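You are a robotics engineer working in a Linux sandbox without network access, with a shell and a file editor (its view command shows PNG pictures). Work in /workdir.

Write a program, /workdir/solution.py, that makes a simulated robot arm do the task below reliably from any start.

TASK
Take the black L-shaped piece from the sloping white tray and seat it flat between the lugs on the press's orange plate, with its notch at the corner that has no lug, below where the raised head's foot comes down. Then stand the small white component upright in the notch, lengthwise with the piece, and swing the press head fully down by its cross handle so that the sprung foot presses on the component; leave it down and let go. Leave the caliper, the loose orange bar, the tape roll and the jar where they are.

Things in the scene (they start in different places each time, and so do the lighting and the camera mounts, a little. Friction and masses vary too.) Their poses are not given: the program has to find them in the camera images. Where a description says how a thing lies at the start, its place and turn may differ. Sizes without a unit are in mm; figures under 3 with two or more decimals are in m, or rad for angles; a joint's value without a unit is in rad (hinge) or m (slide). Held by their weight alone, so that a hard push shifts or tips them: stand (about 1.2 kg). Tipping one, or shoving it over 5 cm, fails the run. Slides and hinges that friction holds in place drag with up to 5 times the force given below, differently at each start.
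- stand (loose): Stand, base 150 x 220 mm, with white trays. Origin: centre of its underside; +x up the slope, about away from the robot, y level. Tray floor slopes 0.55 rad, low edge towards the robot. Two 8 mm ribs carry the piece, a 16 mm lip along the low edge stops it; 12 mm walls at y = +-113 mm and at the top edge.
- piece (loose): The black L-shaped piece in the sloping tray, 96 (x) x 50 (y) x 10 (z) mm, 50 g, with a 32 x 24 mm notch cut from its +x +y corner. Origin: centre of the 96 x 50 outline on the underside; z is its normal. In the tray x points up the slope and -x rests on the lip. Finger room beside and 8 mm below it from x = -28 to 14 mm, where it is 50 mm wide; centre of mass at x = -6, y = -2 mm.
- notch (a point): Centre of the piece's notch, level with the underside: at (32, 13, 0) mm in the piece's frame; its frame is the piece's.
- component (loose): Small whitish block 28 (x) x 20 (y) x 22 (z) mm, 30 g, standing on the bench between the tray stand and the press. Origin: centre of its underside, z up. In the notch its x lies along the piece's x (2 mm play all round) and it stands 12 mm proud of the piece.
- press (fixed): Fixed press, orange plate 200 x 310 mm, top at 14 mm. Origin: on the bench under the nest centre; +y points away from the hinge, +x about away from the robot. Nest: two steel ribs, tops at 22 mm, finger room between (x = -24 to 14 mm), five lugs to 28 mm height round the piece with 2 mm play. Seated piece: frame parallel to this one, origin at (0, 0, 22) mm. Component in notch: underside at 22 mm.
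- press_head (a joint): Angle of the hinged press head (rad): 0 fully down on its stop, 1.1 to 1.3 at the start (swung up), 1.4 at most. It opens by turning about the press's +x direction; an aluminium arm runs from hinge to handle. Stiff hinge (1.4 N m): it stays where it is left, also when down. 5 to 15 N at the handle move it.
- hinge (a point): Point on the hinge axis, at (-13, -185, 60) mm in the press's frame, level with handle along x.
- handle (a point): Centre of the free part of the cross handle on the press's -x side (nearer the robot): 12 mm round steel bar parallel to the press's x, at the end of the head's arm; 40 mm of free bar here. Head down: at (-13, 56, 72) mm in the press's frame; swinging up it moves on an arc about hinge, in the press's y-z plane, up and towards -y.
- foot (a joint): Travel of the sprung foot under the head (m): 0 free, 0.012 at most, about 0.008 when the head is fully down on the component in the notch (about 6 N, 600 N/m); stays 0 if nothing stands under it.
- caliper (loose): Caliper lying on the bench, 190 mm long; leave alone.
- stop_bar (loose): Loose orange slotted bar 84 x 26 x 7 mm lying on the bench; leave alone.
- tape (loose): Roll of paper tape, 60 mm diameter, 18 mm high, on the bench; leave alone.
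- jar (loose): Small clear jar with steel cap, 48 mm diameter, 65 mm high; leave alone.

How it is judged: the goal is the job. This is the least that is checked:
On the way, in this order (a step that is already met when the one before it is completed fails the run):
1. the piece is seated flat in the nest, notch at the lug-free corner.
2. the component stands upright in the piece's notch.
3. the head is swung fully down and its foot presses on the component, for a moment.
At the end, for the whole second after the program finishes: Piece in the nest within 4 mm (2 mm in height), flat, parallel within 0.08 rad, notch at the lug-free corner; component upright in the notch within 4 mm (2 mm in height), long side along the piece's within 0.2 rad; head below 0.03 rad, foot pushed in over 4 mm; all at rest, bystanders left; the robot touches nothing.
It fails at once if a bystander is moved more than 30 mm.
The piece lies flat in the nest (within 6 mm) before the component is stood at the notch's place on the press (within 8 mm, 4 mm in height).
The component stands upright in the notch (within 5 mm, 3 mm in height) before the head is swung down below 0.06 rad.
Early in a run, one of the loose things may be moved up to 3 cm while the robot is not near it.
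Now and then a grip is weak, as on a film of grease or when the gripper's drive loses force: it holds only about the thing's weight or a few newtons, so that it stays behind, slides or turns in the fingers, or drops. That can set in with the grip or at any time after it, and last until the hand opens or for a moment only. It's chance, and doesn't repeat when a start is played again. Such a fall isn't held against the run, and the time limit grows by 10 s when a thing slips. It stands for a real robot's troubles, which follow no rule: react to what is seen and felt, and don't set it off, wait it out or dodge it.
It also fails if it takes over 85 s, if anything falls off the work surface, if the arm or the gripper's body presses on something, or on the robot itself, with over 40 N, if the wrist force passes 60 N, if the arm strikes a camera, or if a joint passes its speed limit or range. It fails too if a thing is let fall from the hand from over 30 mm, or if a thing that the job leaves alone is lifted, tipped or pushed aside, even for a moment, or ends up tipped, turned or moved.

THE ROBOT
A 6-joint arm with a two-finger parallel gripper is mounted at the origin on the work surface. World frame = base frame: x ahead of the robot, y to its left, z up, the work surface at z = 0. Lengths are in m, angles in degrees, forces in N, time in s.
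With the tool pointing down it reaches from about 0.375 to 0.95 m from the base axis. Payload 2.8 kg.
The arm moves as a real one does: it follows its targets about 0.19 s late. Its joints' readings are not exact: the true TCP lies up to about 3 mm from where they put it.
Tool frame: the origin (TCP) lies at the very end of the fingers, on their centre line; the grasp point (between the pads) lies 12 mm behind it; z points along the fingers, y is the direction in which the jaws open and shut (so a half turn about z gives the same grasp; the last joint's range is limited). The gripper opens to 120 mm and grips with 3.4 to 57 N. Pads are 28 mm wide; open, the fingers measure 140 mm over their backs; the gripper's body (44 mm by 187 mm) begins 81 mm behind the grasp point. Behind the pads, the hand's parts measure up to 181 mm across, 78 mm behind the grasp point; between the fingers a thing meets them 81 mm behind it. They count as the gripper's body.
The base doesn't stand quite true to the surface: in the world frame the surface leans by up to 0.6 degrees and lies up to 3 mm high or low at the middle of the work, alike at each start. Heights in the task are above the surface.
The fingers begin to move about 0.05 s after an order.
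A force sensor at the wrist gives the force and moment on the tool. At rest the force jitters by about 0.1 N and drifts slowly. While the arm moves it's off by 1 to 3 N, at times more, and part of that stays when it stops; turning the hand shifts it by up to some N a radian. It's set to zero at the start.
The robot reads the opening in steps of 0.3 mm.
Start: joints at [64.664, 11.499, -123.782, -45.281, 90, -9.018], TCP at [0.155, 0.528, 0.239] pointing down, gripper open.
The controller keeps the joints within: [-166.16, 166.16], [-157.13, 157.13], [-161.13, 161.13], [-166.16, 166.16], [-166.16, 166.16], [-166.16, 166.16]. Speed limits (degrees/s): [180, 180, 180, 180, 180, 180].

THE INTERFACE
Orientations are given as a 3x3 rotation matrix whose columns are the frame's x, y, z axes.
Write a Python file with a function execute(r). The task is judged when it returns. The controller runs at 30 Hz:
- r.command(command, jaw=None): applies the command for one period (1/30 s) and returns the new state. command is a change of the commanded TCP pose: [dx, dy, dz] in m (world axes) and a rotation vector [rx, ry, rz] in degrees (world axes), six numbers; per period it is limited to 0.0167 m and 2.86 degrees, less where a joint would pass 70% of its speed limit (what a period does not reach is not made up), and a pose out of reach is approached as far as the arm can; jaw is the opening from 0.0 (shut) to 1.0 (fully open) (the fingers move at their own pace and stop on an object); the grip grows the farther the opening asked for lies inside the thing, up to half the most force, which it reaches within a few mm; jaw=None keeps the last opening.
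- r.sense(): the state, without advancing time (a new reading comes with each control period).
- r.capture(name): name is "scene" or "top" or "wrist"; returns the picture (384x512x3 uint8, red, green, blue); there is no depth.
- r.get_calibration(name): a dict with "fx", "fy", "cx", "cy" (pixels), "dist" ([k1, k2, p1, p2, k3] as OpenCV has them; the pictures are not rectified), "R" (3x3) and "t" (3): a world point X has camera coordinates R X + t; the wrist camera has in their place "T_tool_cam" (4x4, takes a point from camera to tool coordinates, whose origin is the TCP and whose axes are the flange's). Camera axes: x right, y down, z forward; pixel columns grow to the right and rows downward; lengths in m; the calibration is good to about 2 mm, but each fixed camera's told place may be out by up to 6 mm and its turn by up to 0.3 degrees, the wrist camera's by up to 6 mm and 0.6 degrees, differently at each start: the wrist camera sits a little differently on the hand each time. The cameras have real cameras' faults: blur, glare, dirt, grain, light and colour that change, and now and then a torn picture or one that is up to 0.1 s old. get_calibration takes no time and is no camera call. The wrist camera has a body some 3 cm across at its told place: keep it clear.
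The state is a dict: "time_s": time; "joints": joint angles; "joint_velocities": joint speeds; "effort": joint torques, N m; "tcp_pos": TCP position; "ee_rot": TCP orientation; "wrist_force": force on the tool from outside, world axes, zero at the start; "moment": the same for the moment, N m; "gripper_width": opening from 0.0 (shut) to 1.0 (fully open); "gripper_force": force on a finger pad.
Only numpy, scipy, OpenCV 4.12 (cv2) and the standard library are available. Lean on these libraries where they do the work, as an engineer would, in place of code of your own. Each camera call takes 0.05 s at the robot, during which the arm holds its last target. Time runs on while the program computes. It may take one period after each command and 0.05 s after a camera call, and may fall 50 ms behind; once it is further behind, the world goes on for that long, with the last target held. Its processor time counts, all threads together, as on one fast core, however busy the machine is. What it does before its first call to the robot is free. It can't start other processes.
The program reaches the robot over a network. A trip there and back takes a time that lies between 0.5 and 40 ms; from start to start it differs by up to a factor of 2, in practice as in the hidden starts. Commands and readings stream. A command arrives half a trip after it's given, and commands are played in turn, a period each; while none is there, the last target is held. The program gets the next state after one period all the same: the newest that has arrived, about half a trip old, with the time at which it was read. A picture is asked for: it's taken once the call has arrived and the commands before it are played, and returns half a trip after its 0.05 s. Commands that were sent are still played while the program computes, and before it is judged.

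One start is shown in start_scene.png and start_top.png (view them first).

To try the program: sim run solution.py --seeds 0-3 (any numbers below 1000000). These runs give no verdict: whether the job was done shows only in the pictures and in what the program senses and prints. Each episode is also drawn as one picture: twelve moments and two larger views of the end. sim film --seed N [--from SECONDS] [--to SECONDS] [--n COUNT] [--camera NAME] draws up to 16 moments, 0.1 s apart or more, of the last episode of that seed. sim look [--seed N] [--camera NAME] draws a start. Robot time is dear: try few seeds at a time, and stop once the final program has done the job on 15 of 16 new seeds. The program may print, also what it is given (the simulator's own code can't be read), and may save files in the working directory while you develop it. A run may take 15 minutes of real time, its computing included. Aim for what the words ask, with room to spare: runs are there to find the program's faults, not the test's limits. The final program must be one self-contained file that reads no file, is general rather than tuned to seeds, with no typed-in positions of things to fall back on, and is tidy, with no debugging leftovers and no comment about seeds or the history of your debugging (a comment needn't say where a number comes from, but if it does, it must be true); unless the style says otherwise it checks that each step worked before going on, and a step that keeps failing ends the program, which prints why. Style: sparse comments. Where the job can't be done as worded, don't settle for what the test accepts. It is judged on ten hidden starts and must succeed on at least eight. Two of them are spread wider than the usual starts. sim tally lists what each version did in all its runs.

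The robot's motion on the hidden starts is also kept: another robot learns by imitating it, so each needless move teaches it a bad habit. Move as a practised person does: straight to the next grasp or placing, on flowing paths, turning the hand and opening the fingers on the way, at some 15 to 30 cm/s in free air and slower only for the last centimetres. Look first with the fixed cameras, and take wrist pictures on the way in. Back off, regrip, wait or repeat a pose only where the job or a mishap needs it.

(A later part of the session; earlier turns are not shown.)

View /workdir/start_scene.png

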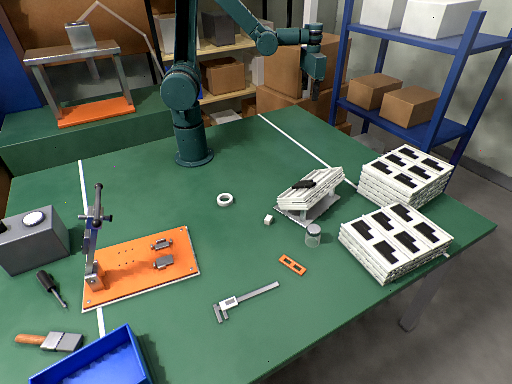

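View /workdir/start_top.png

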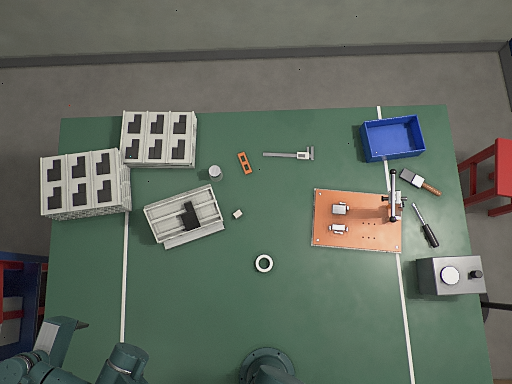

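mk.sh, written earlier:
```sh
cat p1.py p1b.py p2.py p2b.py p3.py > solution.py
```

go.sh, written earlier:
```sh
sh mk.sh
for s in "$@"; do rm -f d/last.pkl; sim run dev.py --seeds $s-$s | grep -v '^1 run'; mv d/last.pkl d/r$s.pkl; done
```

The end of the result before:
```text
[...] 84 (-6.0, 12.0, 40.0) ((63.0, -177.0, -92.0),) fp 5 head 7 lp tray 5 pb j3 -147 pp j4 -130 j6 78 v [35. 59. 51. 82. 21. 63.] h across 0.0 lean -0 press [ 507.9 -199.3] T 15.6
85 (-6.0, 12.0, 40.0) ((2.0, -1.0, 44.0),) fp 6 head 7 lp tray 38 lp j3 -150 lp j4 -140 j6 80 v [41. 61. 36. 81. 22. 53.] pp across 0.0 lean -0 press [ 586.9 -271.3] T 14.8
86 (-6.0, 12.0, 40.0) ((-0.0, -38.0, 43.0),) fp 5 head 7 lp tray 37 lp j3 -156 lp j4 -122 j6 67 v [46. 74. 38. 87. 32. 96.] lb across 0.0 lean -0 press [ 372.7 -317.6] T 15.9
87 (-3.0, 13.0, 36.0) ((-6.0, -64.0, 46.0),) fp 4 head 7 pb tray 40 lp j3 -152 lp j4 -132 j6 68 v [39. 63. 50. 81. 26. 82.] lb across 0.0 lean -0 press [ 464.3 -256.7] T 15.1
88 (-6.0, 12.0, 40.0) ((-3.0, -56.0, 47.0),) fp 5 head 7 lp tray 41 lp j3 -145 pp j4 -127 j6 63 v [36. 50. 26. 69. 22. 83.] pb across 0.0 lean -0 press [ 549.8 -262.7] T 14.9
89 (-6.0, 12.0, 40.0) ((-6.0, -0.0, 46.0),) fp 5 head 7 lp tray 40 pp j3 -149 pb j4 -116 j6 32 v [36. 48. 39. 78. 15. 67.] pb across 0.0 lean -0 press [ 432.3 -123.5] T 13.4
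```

```bash
cd /workdir && python3 - <<'E'
from ed import rep
rep('p3.py',"arm.release(80 * MM)","arm.release(86 * MM)",
"[goal[:3, 3] + 18 * MM * UP], 0.12","[goal[:3, 3] + 15 * MM * UP], 0.12",
"for pitch in (BLOCK_PITCH, -BLOCK_PITCH):","for pitch in (tilt, -tilt):",
"for across in (0.0, np.pi / 2):","for across, tilt in ((0.0, BLOCK_PITCH), (np.pi / 2, BLOCK_PITCH / 2)):")
E
sed -i 's/min(dh)\[0\]<.008/min(dh)[0]<.006/; s/min(dp)<.005/min(dp)<.004/' plan.py
sh mk.sh; python3 plan.py; sh go.sh 26 27; python3 pk.py 26 27
```

```text
0 (-6.0, 9.0, 37.0) ((-3.0, -157.0, 52.0),) fp 6 head 7 lp tray 42 lp j3 -148 lp j4 -131 j6 26 v [40. 65. 42. 90. 25. 64.] h across 0.0 lean 0 press [ 500.5 -123.3] T 12.8
1 (-6.0, 6.0, 35.0) ((-20.0, -167.0, -6.0),) fp 8 head 8 lp tray 32 pb j3 -148 pp j4 -130 j6 51 v [35. 45. 28. 82. 20. 71.] lp across 0.0 lean -0 press [571.1 -88.4] T 13.5
7 (-2.0, 12.0, 36.0) ((-15.0, 30.0, 52.0),) fp 7 head 5 pb tray 46 pp j3 -156 lp j4 -140 j6 42 v [ 41. 100.  46. 107.  21.  46.] h across 0.0 lean -0 press [ 391.9 -158.1] T 13.4
11 (-6.0, 9.0, 40.0) ((-6.0, 15.0, 56.0),) fp 5 head 1 lp tray 46 lp j3 -157 lp j4 -116 j6 72 v [44. 76. 37. 88. 25. 87.] h across 0.0 lean -16 press [ 419.  -237.8] T 15.4
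14 (-6.0, 9.0, 40.0) ((-5.0, -155.0, 49.0),) fp 6 head 1 lp tray 32 lp j3 -152 pp j4 -117 j6 56 v [36. 55. 48. 88. 31. 52.] lp across 0.0 lean -16 press [ 555.4 -133.8] T 13.2
17 (-6.0, 9.0, 41.0) ((-15.0, -23.0, 55.0),) fp 5 head 1 lp tray 45 lp j3 -156 lp j4 -122 j6 27 v [ 40.  86.  43. 106.  18.  31.] h across 0.0 lean -20 press [ 428.9 -138.5] T 12.9
38 (-6.0, 9.0, 37.0) ((-7.0, -31.0, 50.0),) fp 5 head 2 lp tray 43 pp j3 -157 lp j4 -141 j6 68 v [39. 74. 29. 90. 23. 85.] lp across 0.0 lean -4 press [ 412.8 -261. ] T 14.7
59 (-6.0, 9.0, 40.0) ((39.0, -159.0, 31.0),) fp 5 head 1 lp tray 18 lp j3 -154 pp j4 -119 j6 116 v [35. 43. 55. 92. 14. 64.] lp across 1.6 lean -16 press [ 580.3 -171.6] T 15.1
61 (-6.0, 9.0, 41.0) ((45.0, -154.0, 25.0),) fp 6 head 1 lp tray 10 lp j3 -152 lp j4 -110 j6 71 v [36. 50. 50. 77. 31. 74.] lp across 0.0 lean -20 press [594.  -60.8] T 13.6
72 (-6.0, 6.0, 35.0) ((-23.0, -182.0, -5.0),) fp 6 head 8 lp tray 11 pb j3 -155 lp j4 -146 j6 30 v [ 41.  77.  41. 106.  20.  34.] pp across 0.0 lean -0 press [ 506.  -199.7] T 14.3
73 (-6.0, 6.0, 39.0) ((25.0, -155.0, 42.0),) fp 5 head 3 lp tray 27 lp j3 -155 lp j4 -114 j6 30 v [36. 46. 51. 78. 22. 73.] pb across 0.0 lean -20 press [ 602.4 -193.5] T 13.5
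76 (-6.0, 9.0, 37.0) ((-4.0, -15.0, 42.0),) fp 4 head 7 lp tray 36 lp j3 -157 pp j4 -144 j6 32 v [40. 64. 40. 99. 25. 32.] pp across 0.0 lean -0 press [ 632.5 -251.9] T 14.8
80 (-6.0, 9.0, 37.0) ((-13.0, 8.0, 43.0),) fp 4 head 7 lp tray 37 lp j3 -149 lp j4 -120 j6 48 v [37. 74. 37. 88. 23. 34.] h across 0.0 lean -0 press [ 389.2 -298.2] T 15.4
81 (-6.0, 6.0, 38.0) ((-1.0, -51.0, 48.0),) fp 6 head 1 lp tray 39 lp j3 -156 lp j4 -122 j6 22 v [ 42.  84.  38. 106.  16.  35.] h across 0.0 lean -16 press [445.2 -88.6] T 12.9
84 (-6.0, 6.0, 35.0) ((63.0, -177.0, -92.0),) fp 7 head 8 lp tray 5 pb j3 -147 pp j4 -130 j6 78 v [35. 59. 41. 82. 19. 63.] h across 0.0 lean -0 press [ 507.9 -199.3] T 15.5
seed 26: ran (24.12 s, 0.17 s of it while the program computed)
  peaks (forces smoothed over 0.04 s; joint_speed as a share of its limit): {'wrist_N': 27.71, 'joint_speed': 0.46}
  printed:
    piece left -0.5
    seated [  1.9   0.    0.4  -1.1 -19.6  -4.9] 0.89 put [0.  0.1]
    plan [(1.4, 0, 51, 0.0), (1.9, 1, 96, 0.0)]
    plan [(0.7, 0, 63, 0.0), (1.2, 1, 108, 0.0)]
    held block [0.2 0. ] 0.89
    block left 0.1
    block in [ 1.  -0.3  0.  -0.   0.   7.5] 0.83
    swing drag 4.4 push 16.2 el 0.021 give [2.6 0.4 1.4] slack 0
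    down -2.4
seed 26 drawn, picture: /workdir/pics/film_69_26.png
seed 27: ran (26.89 s, 0.17 s of it while the program computed)
  peaks (forces smoothed over 0.04 s; joint_speed as a share of its limit): {'wrist_N': 26.46, 'joint_speed': 0.57}
  printed:
    piece left -0.9
    seated [ 0.  -0.1  0.1 -0.6 -3.1  4.6] 0.84 put [0.3 0.1]
    plan [(4.2, 4, 82, 0.0), (4.7, 5, 60, 0.0)]
    plan [(2.1, 0, 29, 0.0), (2.1, 4, 108, 0.0)]
    held block [-1.4 -0. ] 1.0
    block left -0.8
    block in [-1.7  0.   0.   0.  -0.  -2.2] 0.81
    swing drag 6.1 push 17.0 el 0.027 give [2.3 2.1 2.4] slack 0
    down -1.9
seed 27 drawn, picture: /workdir/pics/film_70_27.png
26 [(7.8, 10), (18.1, 16), (20.3, 14), (21.6, 30)] j3 min -155.0 j4 -107.0
27 [(8.0, 9), (16.8, 8), (20.8, 23), (22.9, 11), (24.3, 28)] j3 min -152.0 j4 -133.0
```

```bash
cd /workdir && python3 - <<'E'
import re
from ed import rep
s=open('p3.py').read()
s=re.sub(r'\n +print\("(piece left|seated|plan|held block|press again|block left|block in|refound|swing drag|down)[^\n]*','',s)
open('p3.py','w').write(s)
rep('p3.py',"cost = (abs(heading - yaw) + abs(heading - yaw_of(placed)) + across","cost = (1.5 * abs(heading - yaw) + abs(heading - yaw_of(placed)) + across",
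"options.append((cost, len(options), grasp, across, gap, clutter))","options.append((cost, grasp, across))",
"return min(options)[2:4]","return min(options, key=lambda option: option[0])[1:]",
"if arm.held_width - width > 1.3 * MM:","if self.disturbed and arm.held_width - width > 1.3 * MM:",
"tool @ self.mount)\n        view.tool = tool\n","tool @ self.mount, tool)\n",
"""        self.disturbed = False

    def run""","""        self.disturbed = False      # a mishap has moved the thing being handled
        self.mount = self.top = self.last_view = None
        self.press = self.tray = self.piece = self.block = self.handle = self.elevation = None
        self.other_blocks = []
        self.held, self.across = None, 0.0

    def run""",
"        Job(r).run()\n","        Job(r).run()\n        print(\"Done.\")\n")
rep('p2.py','calibration, camera):','calibration, camera, tool=None):','self.camera = camera','self.camera, self.tool = camera, tool',
'A picture with the pose of the camera that took it.','A picture with the pose of the camera that took it, and of the tool if it carries it.')
rep('p2b.py','    return best(found)\n\ndef fit_on','    return best(found)\n\n\ndef fit_on')
E
sh mk.sh; awk 'length>100{print FILENAME": "FNR": "$0}' solution.py; grep -n "print\|DBG" solution.py; python3 -m pyflakes solution.py; python3 -m pycodestyle --max-line-length=100 solution.py | head; wc -l solution.py
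python3 - <<'E'
import re
s=open('solution.py').read()
for n in set(re.findall(r'def (\w+)',s))|set(re.findall(r'^([A-Z_]+) =',s,re.M)):
    if len(re.findall(r'\b'+n+r'\b',s))<2: print('unused',n)
E
sed -n 318,345p p3.py
```

```text
solution.py: 204:                  ((13, 60.1, -3.3), (-12, 60.1, -3.3)), ((-13.5, 60.4, -5.3), (-13.5, 60.4, -29.3))]:
solution.py: 285:         return uv + (steps[k] + 0.5 * fine)[:, None] * normal, normal, b, clear[:, clear.shape[1] // 2]
solution.py: 322:             return np.r_[weights * np.sign(m) * scale * np.sqrt(np.log1p((m / scale) ** 2)), 0.6 * v]
solution.py: 798:         self.mount, quality = calibrate_wrist(self.robot.capture("wrist"), self.calibration["wrist"])
solution.py: 908:         return self.press @ SEAT @ frame(*np.clip([x, y], -2 * MM, 2 * MM), 0, np.clip(yaw, -0.03, 0.03))
solution.py: 924:         self.piece = self.look(self.see_piece, "the piece", 0.5, self.piece if self.disturbed else None)
solution.py: 937:             arm.move(hover, [arm.target[:3, 3] + 35 * MM * UP] if from_press else via, turn=(0.12, 0.9))
solution.py: 1210:             slipping = arm.state["gripper_force"] < WEAK_GRIP or (len(drags) > 5 and push < 0.3 * drag)
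solution.py: 1216:             arm.glide(shifted(arm.target, against * (against @ (arm.tool - arm.target)[:3, 3] + MM)))
762:                print(f"Try {i + 1} to {name}: {mishap}.")
1244:        print("Done.")
1246:        print(f"Stopped: {failure}.")
1246 solution.py
unused execute
            if elbow_bend(backed_off(grasp, 70 * MM)) < ELBOW_LIMIT:
                break
        return grasp

    def fit_loose_piece(self, view, start, reaches):
        in_tray = start[2, 3] > 0.05
        on_nest = norm(start[:2, 3] - self.press[:2, 3]) < 0.09
        tilt = 0.06 if in_tray else 0.025 if on_nest else 0.004
        spread = [4 * MM, 4 * MM, MM + 0.04 * tilt, tilt, tilt, 0.1]
        return fit([view], start, piece_edges if in_tray else piece_top_edges, spread, reaches)

    def see_piece(self, view):
        if self.disturbed:
            return self.fit_loose_piece(view, self.piece, (6, 3, 2))
        start, = search(view, self.piece, PIECE, PIECE_HEIGHT, -GREY, 50 * MM,
                        np.arange(-16, 17, 8) * DEG, 2 * MM)
        start = at_height(view, start, PIECE_HEIGHT, TRAY_LEVEL)
        piece, quality = fit_on_slope([view], start, piece_edges, 0.4 * MM, (8, 4, 2))
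        if quality < 0.6:
            piece, quality = best(fit_on_slope([view], T, piece_top_edges, 0.4 * MM, (12, 6, 3, 2))
                                  for T in (start, self.piece))
        if quality >= 0.5:
            self.tray = find_tray(view, piece)
        return piece, quality

    def see_held_piece(self, view):
        expected = view.tool @ self.held
        doubt = 3 if self.disturbed else 1
python3.13: No module named pycodestyle
```

```bash
cd /workdir && python3 - <<'E'
from ed import rep
rep('p1b.py','''    for a, b in [((14.1, 69.3, -57.3), (14.1, 67.7, -4.3)), ((13.4, 68, -2.3), (13.4, 62, -2.3)),
                 ((13, 60.1, -3.3), (-12, 60.1, -3.3)), ((-13.5, 60.4, -5.3), (-13.5, 60.4, -29.3))]:
''','''    for a, b in [((14.1, 69.3, -57.3), (14.1, 67.7, -4.3)),
                 ((13.4, 68, -2.3), (13.4, 62, -2.3)),
                 ((13, 60.1, -3.3), (-12, 60.1, -3.3)),
                 ((-13.5, 60.4, -5.3), (-13.5, 60.4, -29.3))]:
''')
rep('p2.py','''        return uv + (steps[k] + 0.5 * fine)[:, None] * normal, normal, b, clear[:, clear.shape[1] // 2]
''','''        pixel = uv + (steps[k] + 0.5 * fine)[:, None] * normal
        return pixel, normal, b, clear[:, clear.shape[1] // 2]
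''','''            return np.r_[weights * np.sign(m) * scale * np.sqrt(np.log1p((m / scale) ** 2)), 0.6 * v]
''','''            softened = np.sign(m) * scale * np.sqrt(np.log1p((m / scale) ** 2))
            return np.r_[weights * softened, 0.6 * v]
''')
rep('p3.py','''        self.mount, quality = calibrate_wrist(self.robot.capture("wrist"), self.calibration["wrist"])
''','''        fingers = self.robot.capture("wrist")
        self.mount, quality = calibrate_wrist(fingers, self.calibration["wrist"])
''','''        return self.press @ SEAT @ frame(*np.clip([x, y], -2 * MM, 2 * MM), 0, np.clip(yaw, -0.03, 0.03))
''','''        x, y = np.clip([x, y], -2 * MM, 2 * MM)
        return self.press @ SEAT @ frame(x, y, yaw=np.clip(yaw, -0.03, 0.03))
''','''"the piece", 0.5, self.piece if''','''"the piece", 0.5,
                               self.piece if''',
'''            arm.move(hover, [arm.target[:3, 3] + 35 * MM * UP] if from_press else via, turn=(0.12, 0.9))
''','''            if from_press:
                via = [arm.target[:3, 3] + 35 * MM * UP]
            arm.move(hover, via, turn=(0.12, 0.9))
''','''            slipping = arm.state["gripper_force"] < WEAK_GRIP or (len(drags) > 5 and push < 0.3 * drag)
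''','''            slipping = (arm.state["gripper_force"] < WEAK_GRIP
                        or (len(drags) > 5 and push < 0.3 * drag))
''','''            arm.glide(shifted(arm.target, against * (against @ (arm.tool - arm.target)[:3, 3] + MM)))
''','''            overshoot = against @ (arm.tool - arm.target)[:3, 3]
            arm.glide(shifted(arm.target, against * (overshoot + MM)))
''','''def fit_loose_piece(self, view, start, reaches):''','''def fit_loose_piece(self, view, start):''',
"piece_top_edges, spread, reaches)\n\n    def see_piece(","piece_top_edges, spread)\n\n    def see_piece(",
"self.fit_loose_piece(view, self.piece, (6, 3, 2))","self.fit_loose_piece(view, self.piece)",
"self.fit_loose_piece(view, T, (6, 3, 2))","self.fit_loose_piece(view, T)",
"self.fit_loose_piece(view, nested, (6, 3, 2))","self.fit_loose_piece(view, nested)")
E
sh mk.sh; awk 'length>100' solution.py; python3 -m pyflakes solution.py; ls inject.py; sim run solution.py --seeds 100-103
```

```text
seed 100: ran (25.03 s, 0.14 s of it while the program computed)
  peaks (forces smoothed over 0.04 s; joint_speed as a share of its limit): {'wrist_N': 29.0, 'joint_speed': 0.52}
  printed:
    Done.
seed 101: ran (25.07 s, 0.14 s of it while the program computed)
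  peaks (forces smoothed over 0.04 s; joint_speed as a share of its limit): {'wrist_N': 25.42, 'joint_speed': 0.58}
  printed:
    Done.
seed 102: ran (24.79 s, 0.14 s of it while the program computed)
  peaks (forces smoothed over 0.04 s; joint_speed as a share of its limit): {'wrist_N': 25.52, 'joint_speed': 0.4}
  printed:
    Done.
seed 103: ran (25.63 s, 0.22 s of it while the program computed)
  peaks (forces smoothed over 0.04 s; joint_speed as a share of its limit): {'wrist_N': 30.93, 'joint_speed': 0.42}
  printed:
    Try 1 to seat the piece: the piece does not lie between the lugs.
    Done.
seed 100 drawn, picture: /workdir/pics/film_74_100.png
seed 101 drawn, picture: /workdir/pics/film_74_101.png
seed 102 drawn, picture: /workdir/pics/film_74_102.png
seed 103 drawn, picture: /workdir/pics/film_74_103.png
4 run
ls: cannot access 'inject.py': No such file or directory
```

View /workdir/pics/film_74_103.png

View /workdir/pics/film_74_100.png

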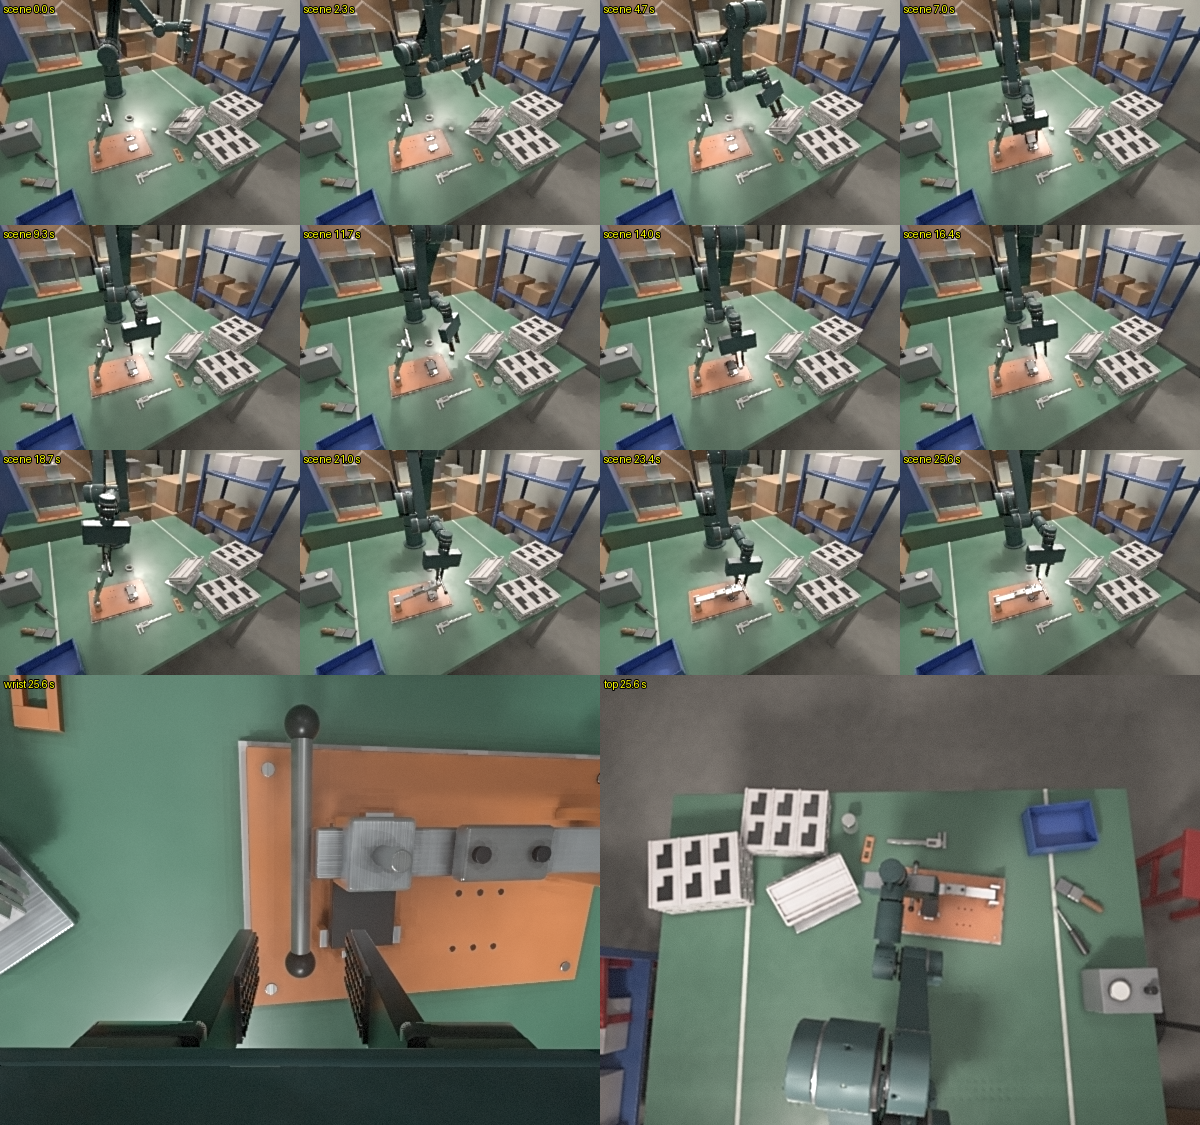

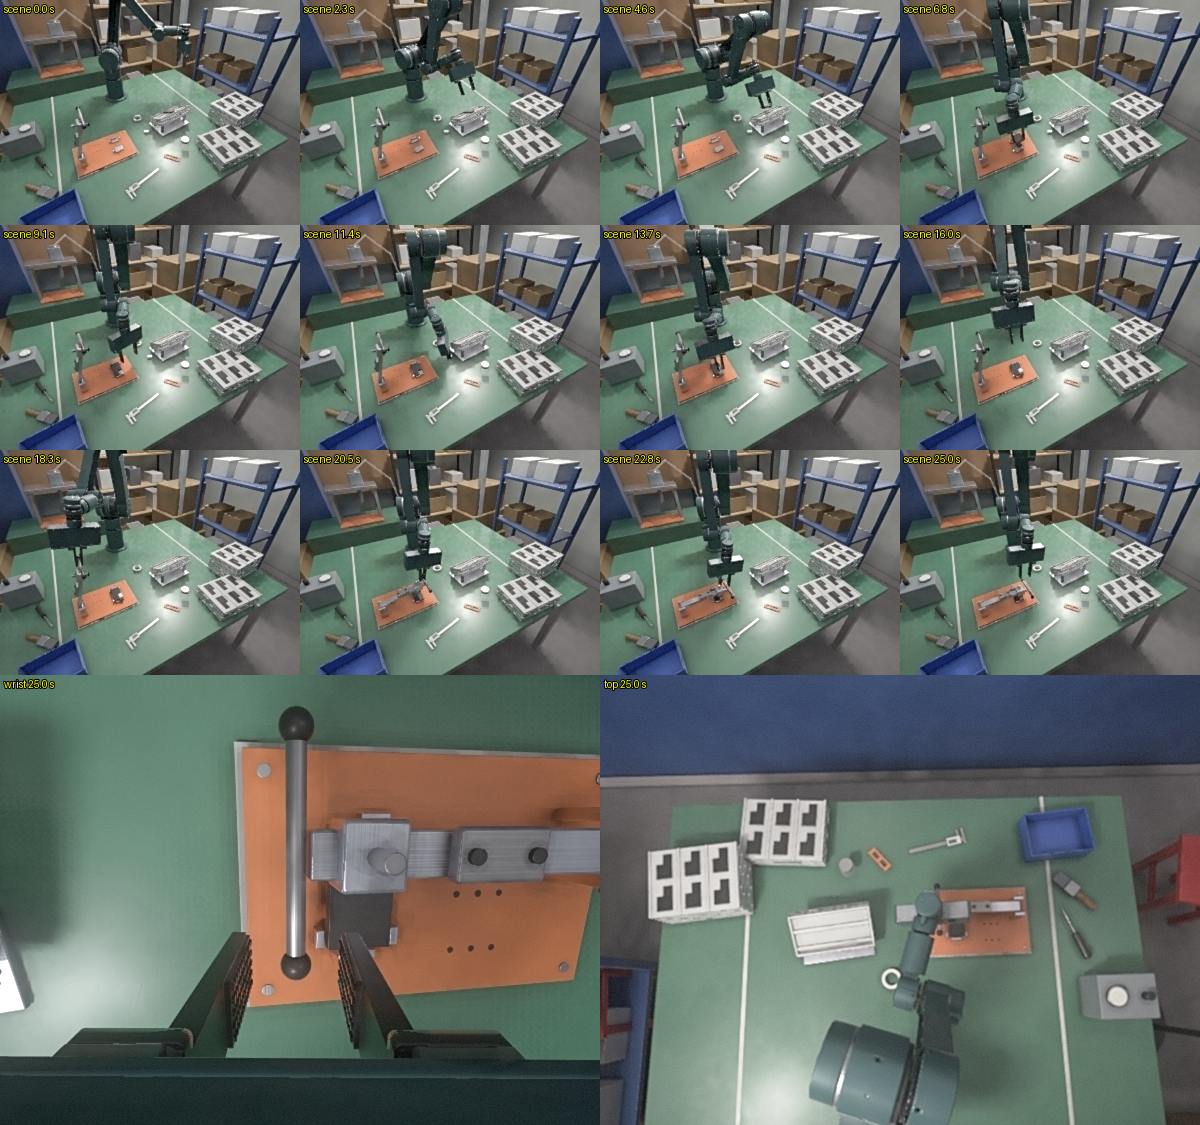

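```bash
cd /workdir && sh go.sh 103 && python3 - <<'E'
import pickle,numpy as np,solution as S
np.set_printoptions(precision=1,suppress=True,linewidth=200)
log,pics,fits,cal=pickle.load(open('d/r103.pkl','rb'))
for f in fits:
    if f[1]=='see_nest':P=f[3]
    if f[1] in('see_nest','see_piece_in_nest','see_held_piece'):print(f[0],f[1],round(f[4],2),S.offset(P@S.SEAT,f[3])*1e3 if 'in_nest' in f[1] else '')
E
python3 show.py 103; python3 pk.py 103
```

View /workdir/a.png

```text
seed 103: ran (24.73 s, 0.25 s of it while the program computed)
  peaks (forces smoothed over 0.04 s; joint_speed as a share of its limit): {'wrist_N': 29.85, 'joint_speed': 0.42}
  printed:
    Done.
seed 103 drawn, picture: /workdir/pics/film_75_103.png
5 see_held_piece 0.92 
5 see_nest 0.66 
6 see_piece_in_nest 0.82 [ 1.9  0.4  0.6  0.  -0.3  9.8]
103 [(14.7, 11), (18.5, 14), (20.4, 14), (22.1, 32)] j3 min -143.0 j4 -123.0
```

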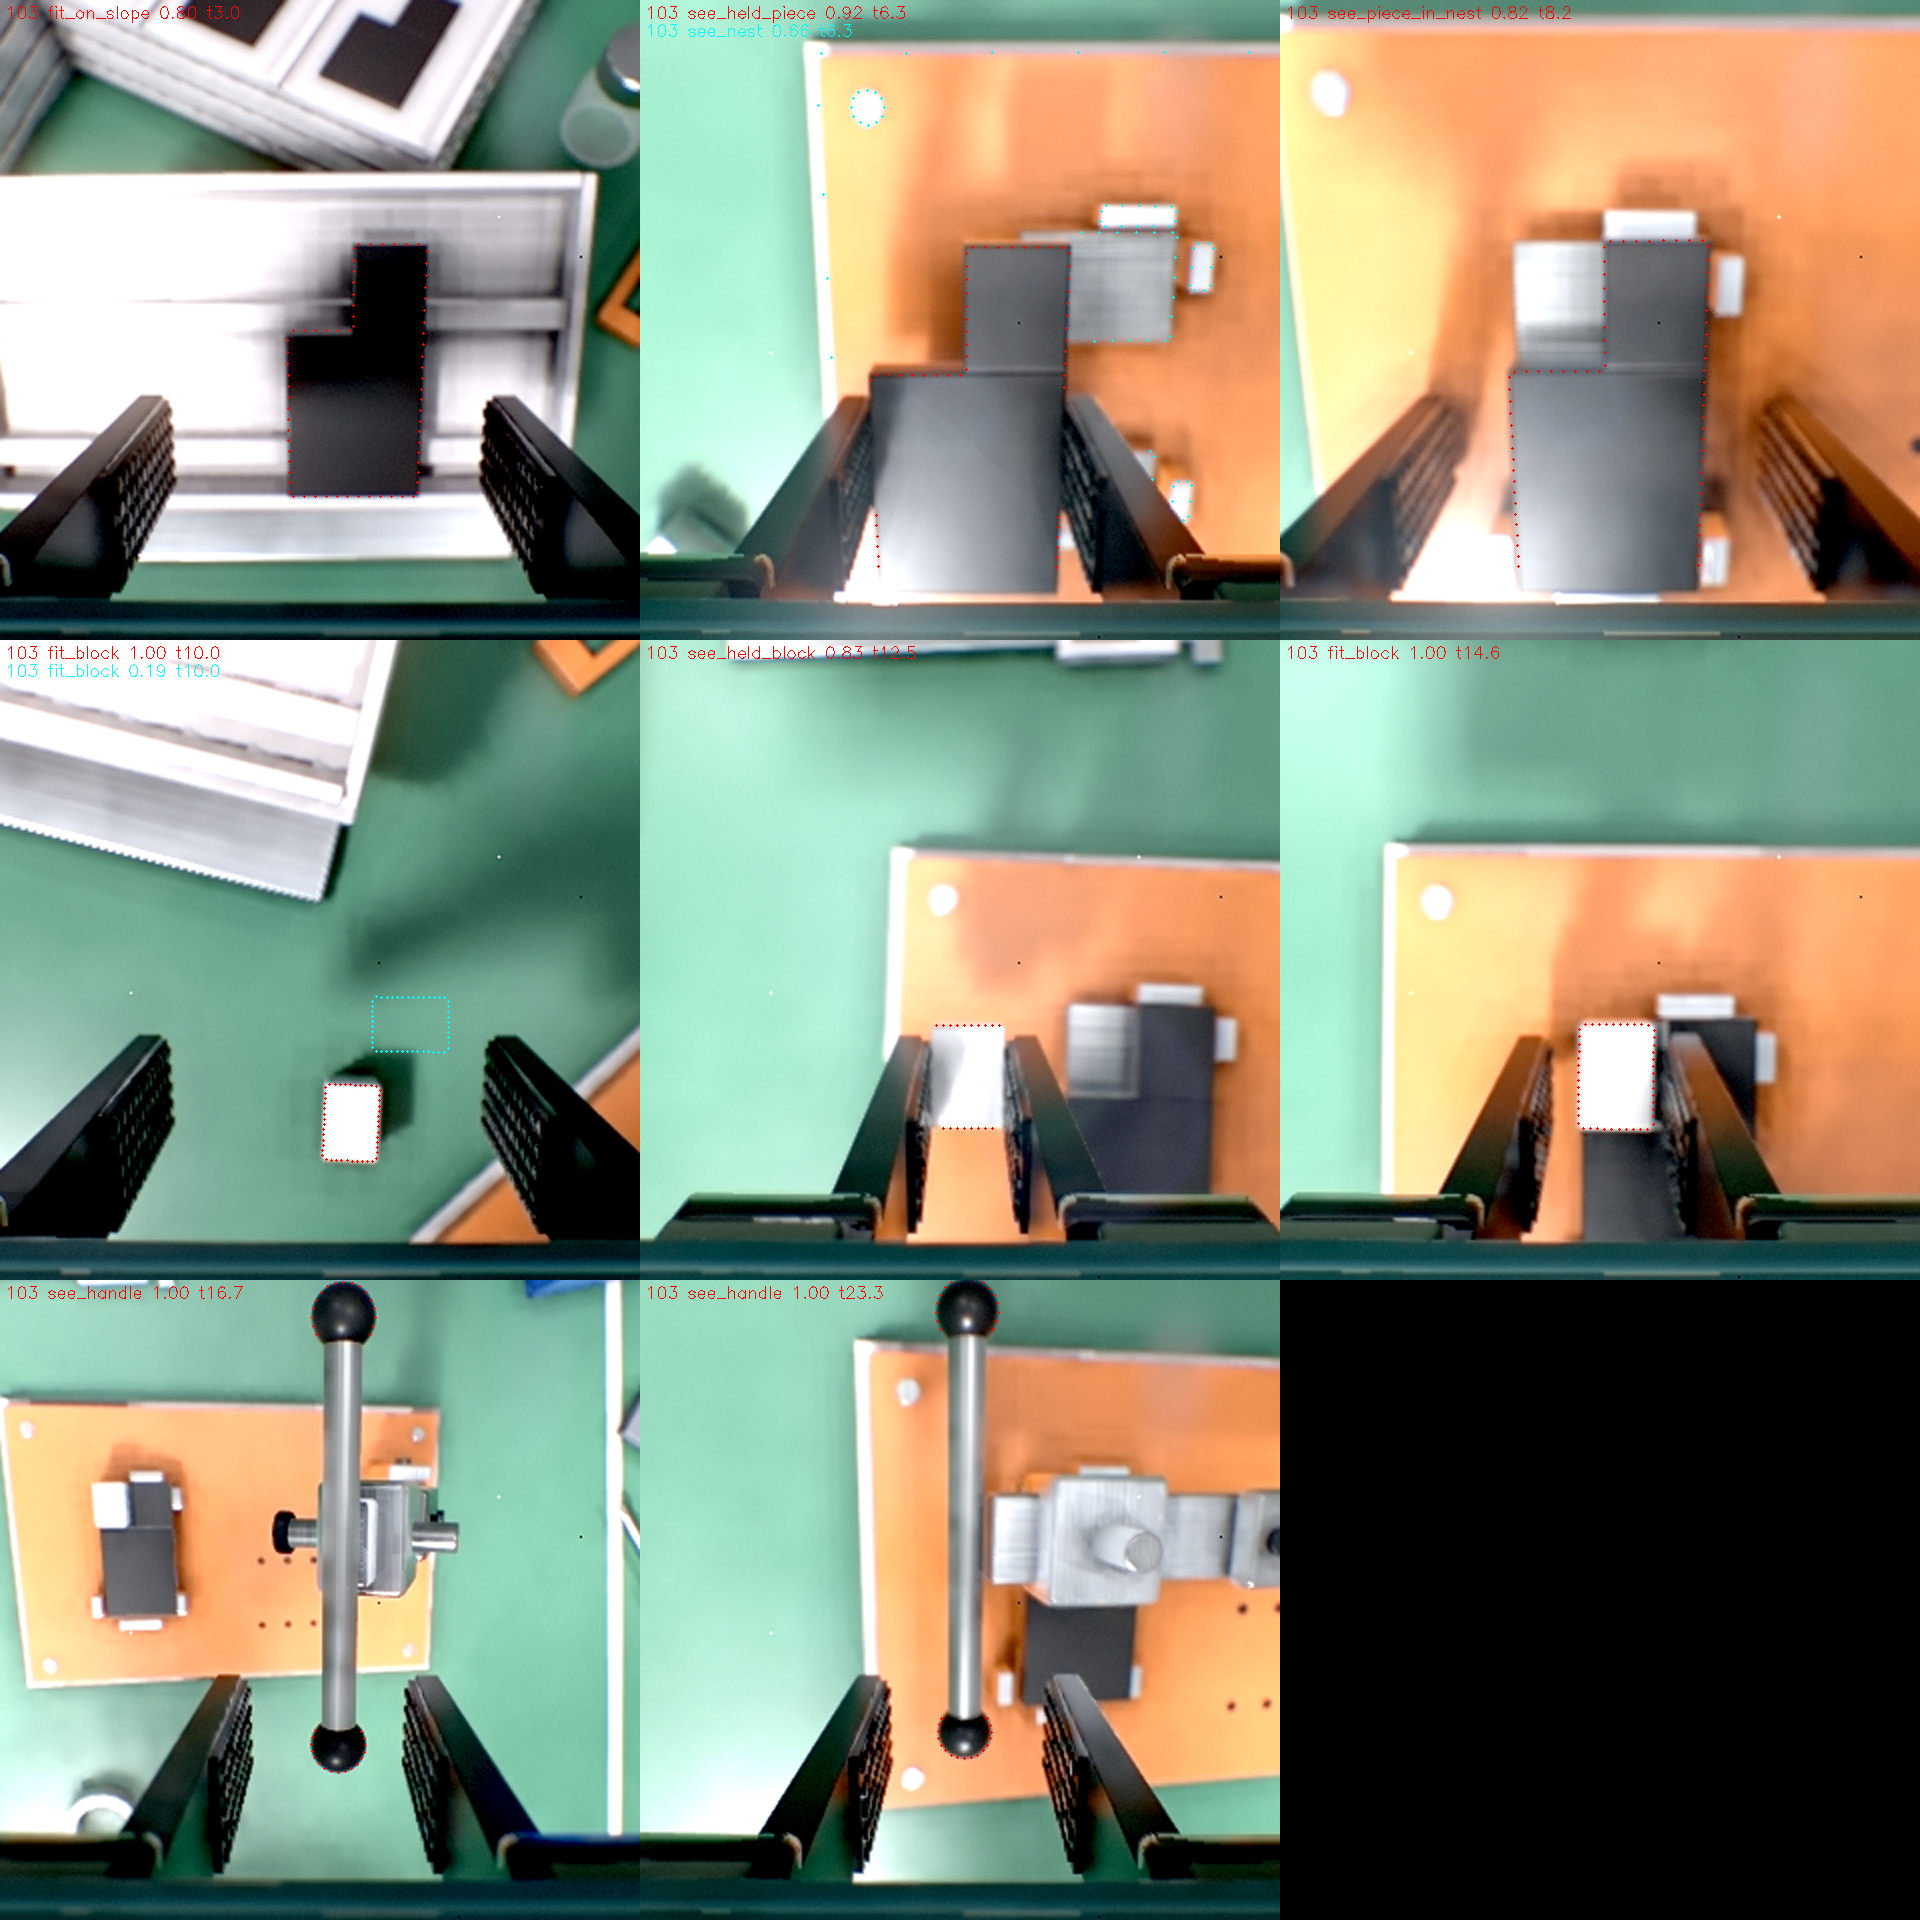

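```bash
cd /workdir && python3 - <<'E'
from ed import rep
rep('p3.py','''    def survey(self):''','''    def confirm(self, check):
        """Whether a wrist picture passes a check; one poor picture does not decide it."""
        return any(check(self.wrist_view()) for _ in range(3))

    def survey(self):''',
'''        start = slide(view, self.press @ SEAT, PIECE_NEUTRAL, 24 * MM, 14 * MM, 2 * MM)
        spread = [1.5 * MM, 1.5 * MM, MM, 0.01, 0.01, 0.02]
        return fit([view], start, piece_top_edges, spread, (4, 3, 2))
''','''        seat = self.press @ SEAT
        starts = seat, slide(view, seat, PIECE_NEUTRAL, 24 * MM, 14 * MM, 2 * MM)
        spread = [1.5 * MM, 1.5 * MM, MM, 0.01, 0.01, 0.02]
        return best(fit([view], T, piece_top_edges, spread, (4, 3, 2)) for T in starts)
''',
'''        seen, quality = self.see_piece_in_nest(self.wrist_view())
        if on_lug or quality < 0.4 or not self.is_seated(seen):
''','''        def shows_seated(view):
            piece, quality = self.see_piece_in_nest(view)
            return quality >= 0.4 and self.is_seated(piece)

        if on_lug or not self.confirm(shows_seated):
''',
'''        self.block, quality = self.fit_block(self.wrist_view(), notch)
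        if left > 4 * MM or quality < 0.5 or not self.stands_in(notch, self.block):
''','''        def shows_standing(view):
            block, quality = self.fit_block(view, notch)
            return quality >= 0.5 and self.stands_in(notch, block)

        self.block = notch
        if left > 4 * MM or not self.confirm(shows_standing):
''')
E
sh mk.sh; python3 -m pyflakes solution.py; sim run solution.py --seeds 104-107
```

```text
seed 104: ran (27.13 s, 0.16 s of it while the program computed)
  peaks (forces smoothed over 0.04 s; joint_speed as a share of its limit): {'wrist_N': 29.09, 'joint_speed': 0.43}
  printed:
    Try 1 to seat the piece: it slipped out of the fingers.
    Done.
seed 105: ran (25.76 s, 0.17 s of it while the program computed)
  peaks (forces smoothed over 0.04 s; joint_speed as a share of its limit): {'wrist_N': 25.49, 'joint_speed': 0.44}
  printed:
    Done.
seed 106: ran (25.17 s, 0.16 s of it while the program computed)
  peaks (forces smoothed over 0.04 s; joint_speed as a share of its limit): {'wrist_N': 26.24, 'joint_speed': 0.41}
  printed:
    Done.
seed 107: ran (33.2 s, 0.15 s of it while the program computed)
  peaks (forces smoothed over 0.04 s; joint_speed as a share of its limit): {'wrist_N': 27.8, 'joint_speed': 0.56}
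  printed:
    Try 1 to stand the component in the notch: it slipped out of the fingers.
    Done.
seed 104 drawn, picture: /workdir/pics/film_79_104.png
seed 105 drawn, picture: /workdir/pics/film_79_105.png
seed 106 drawn, picture: /workdir/pics/film_79_106.png
seed 107 drawn, picture: /workdir/pics/film_79_107.png
4 run
```

View /workdir/pics/film_79_107.png

```bash
cd /workdir && sim film --seed 107 --camera wrist --from 10 --to 33 --n 16; sim film --seed 104 --camera wrist --from 3 --to 27 --n 16
```

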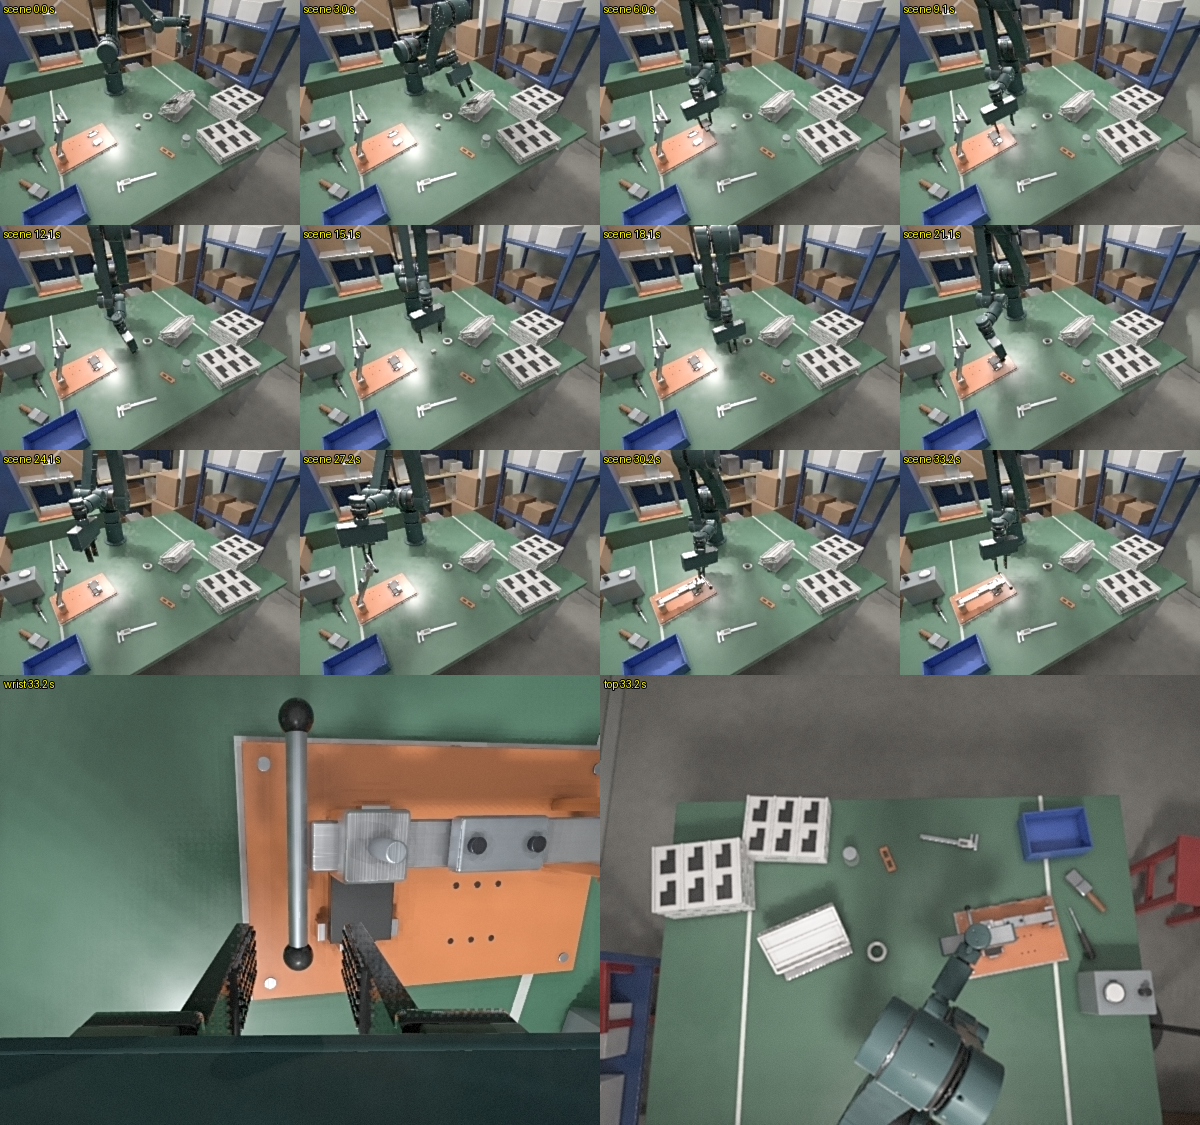

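```text
picture: /workdir/pics/part_0_107.png
picture: /workdir/pics/part_1_104.png
```

View /workdir/pics/part_0_107.png

View /workdir/pics/part_1_104.png

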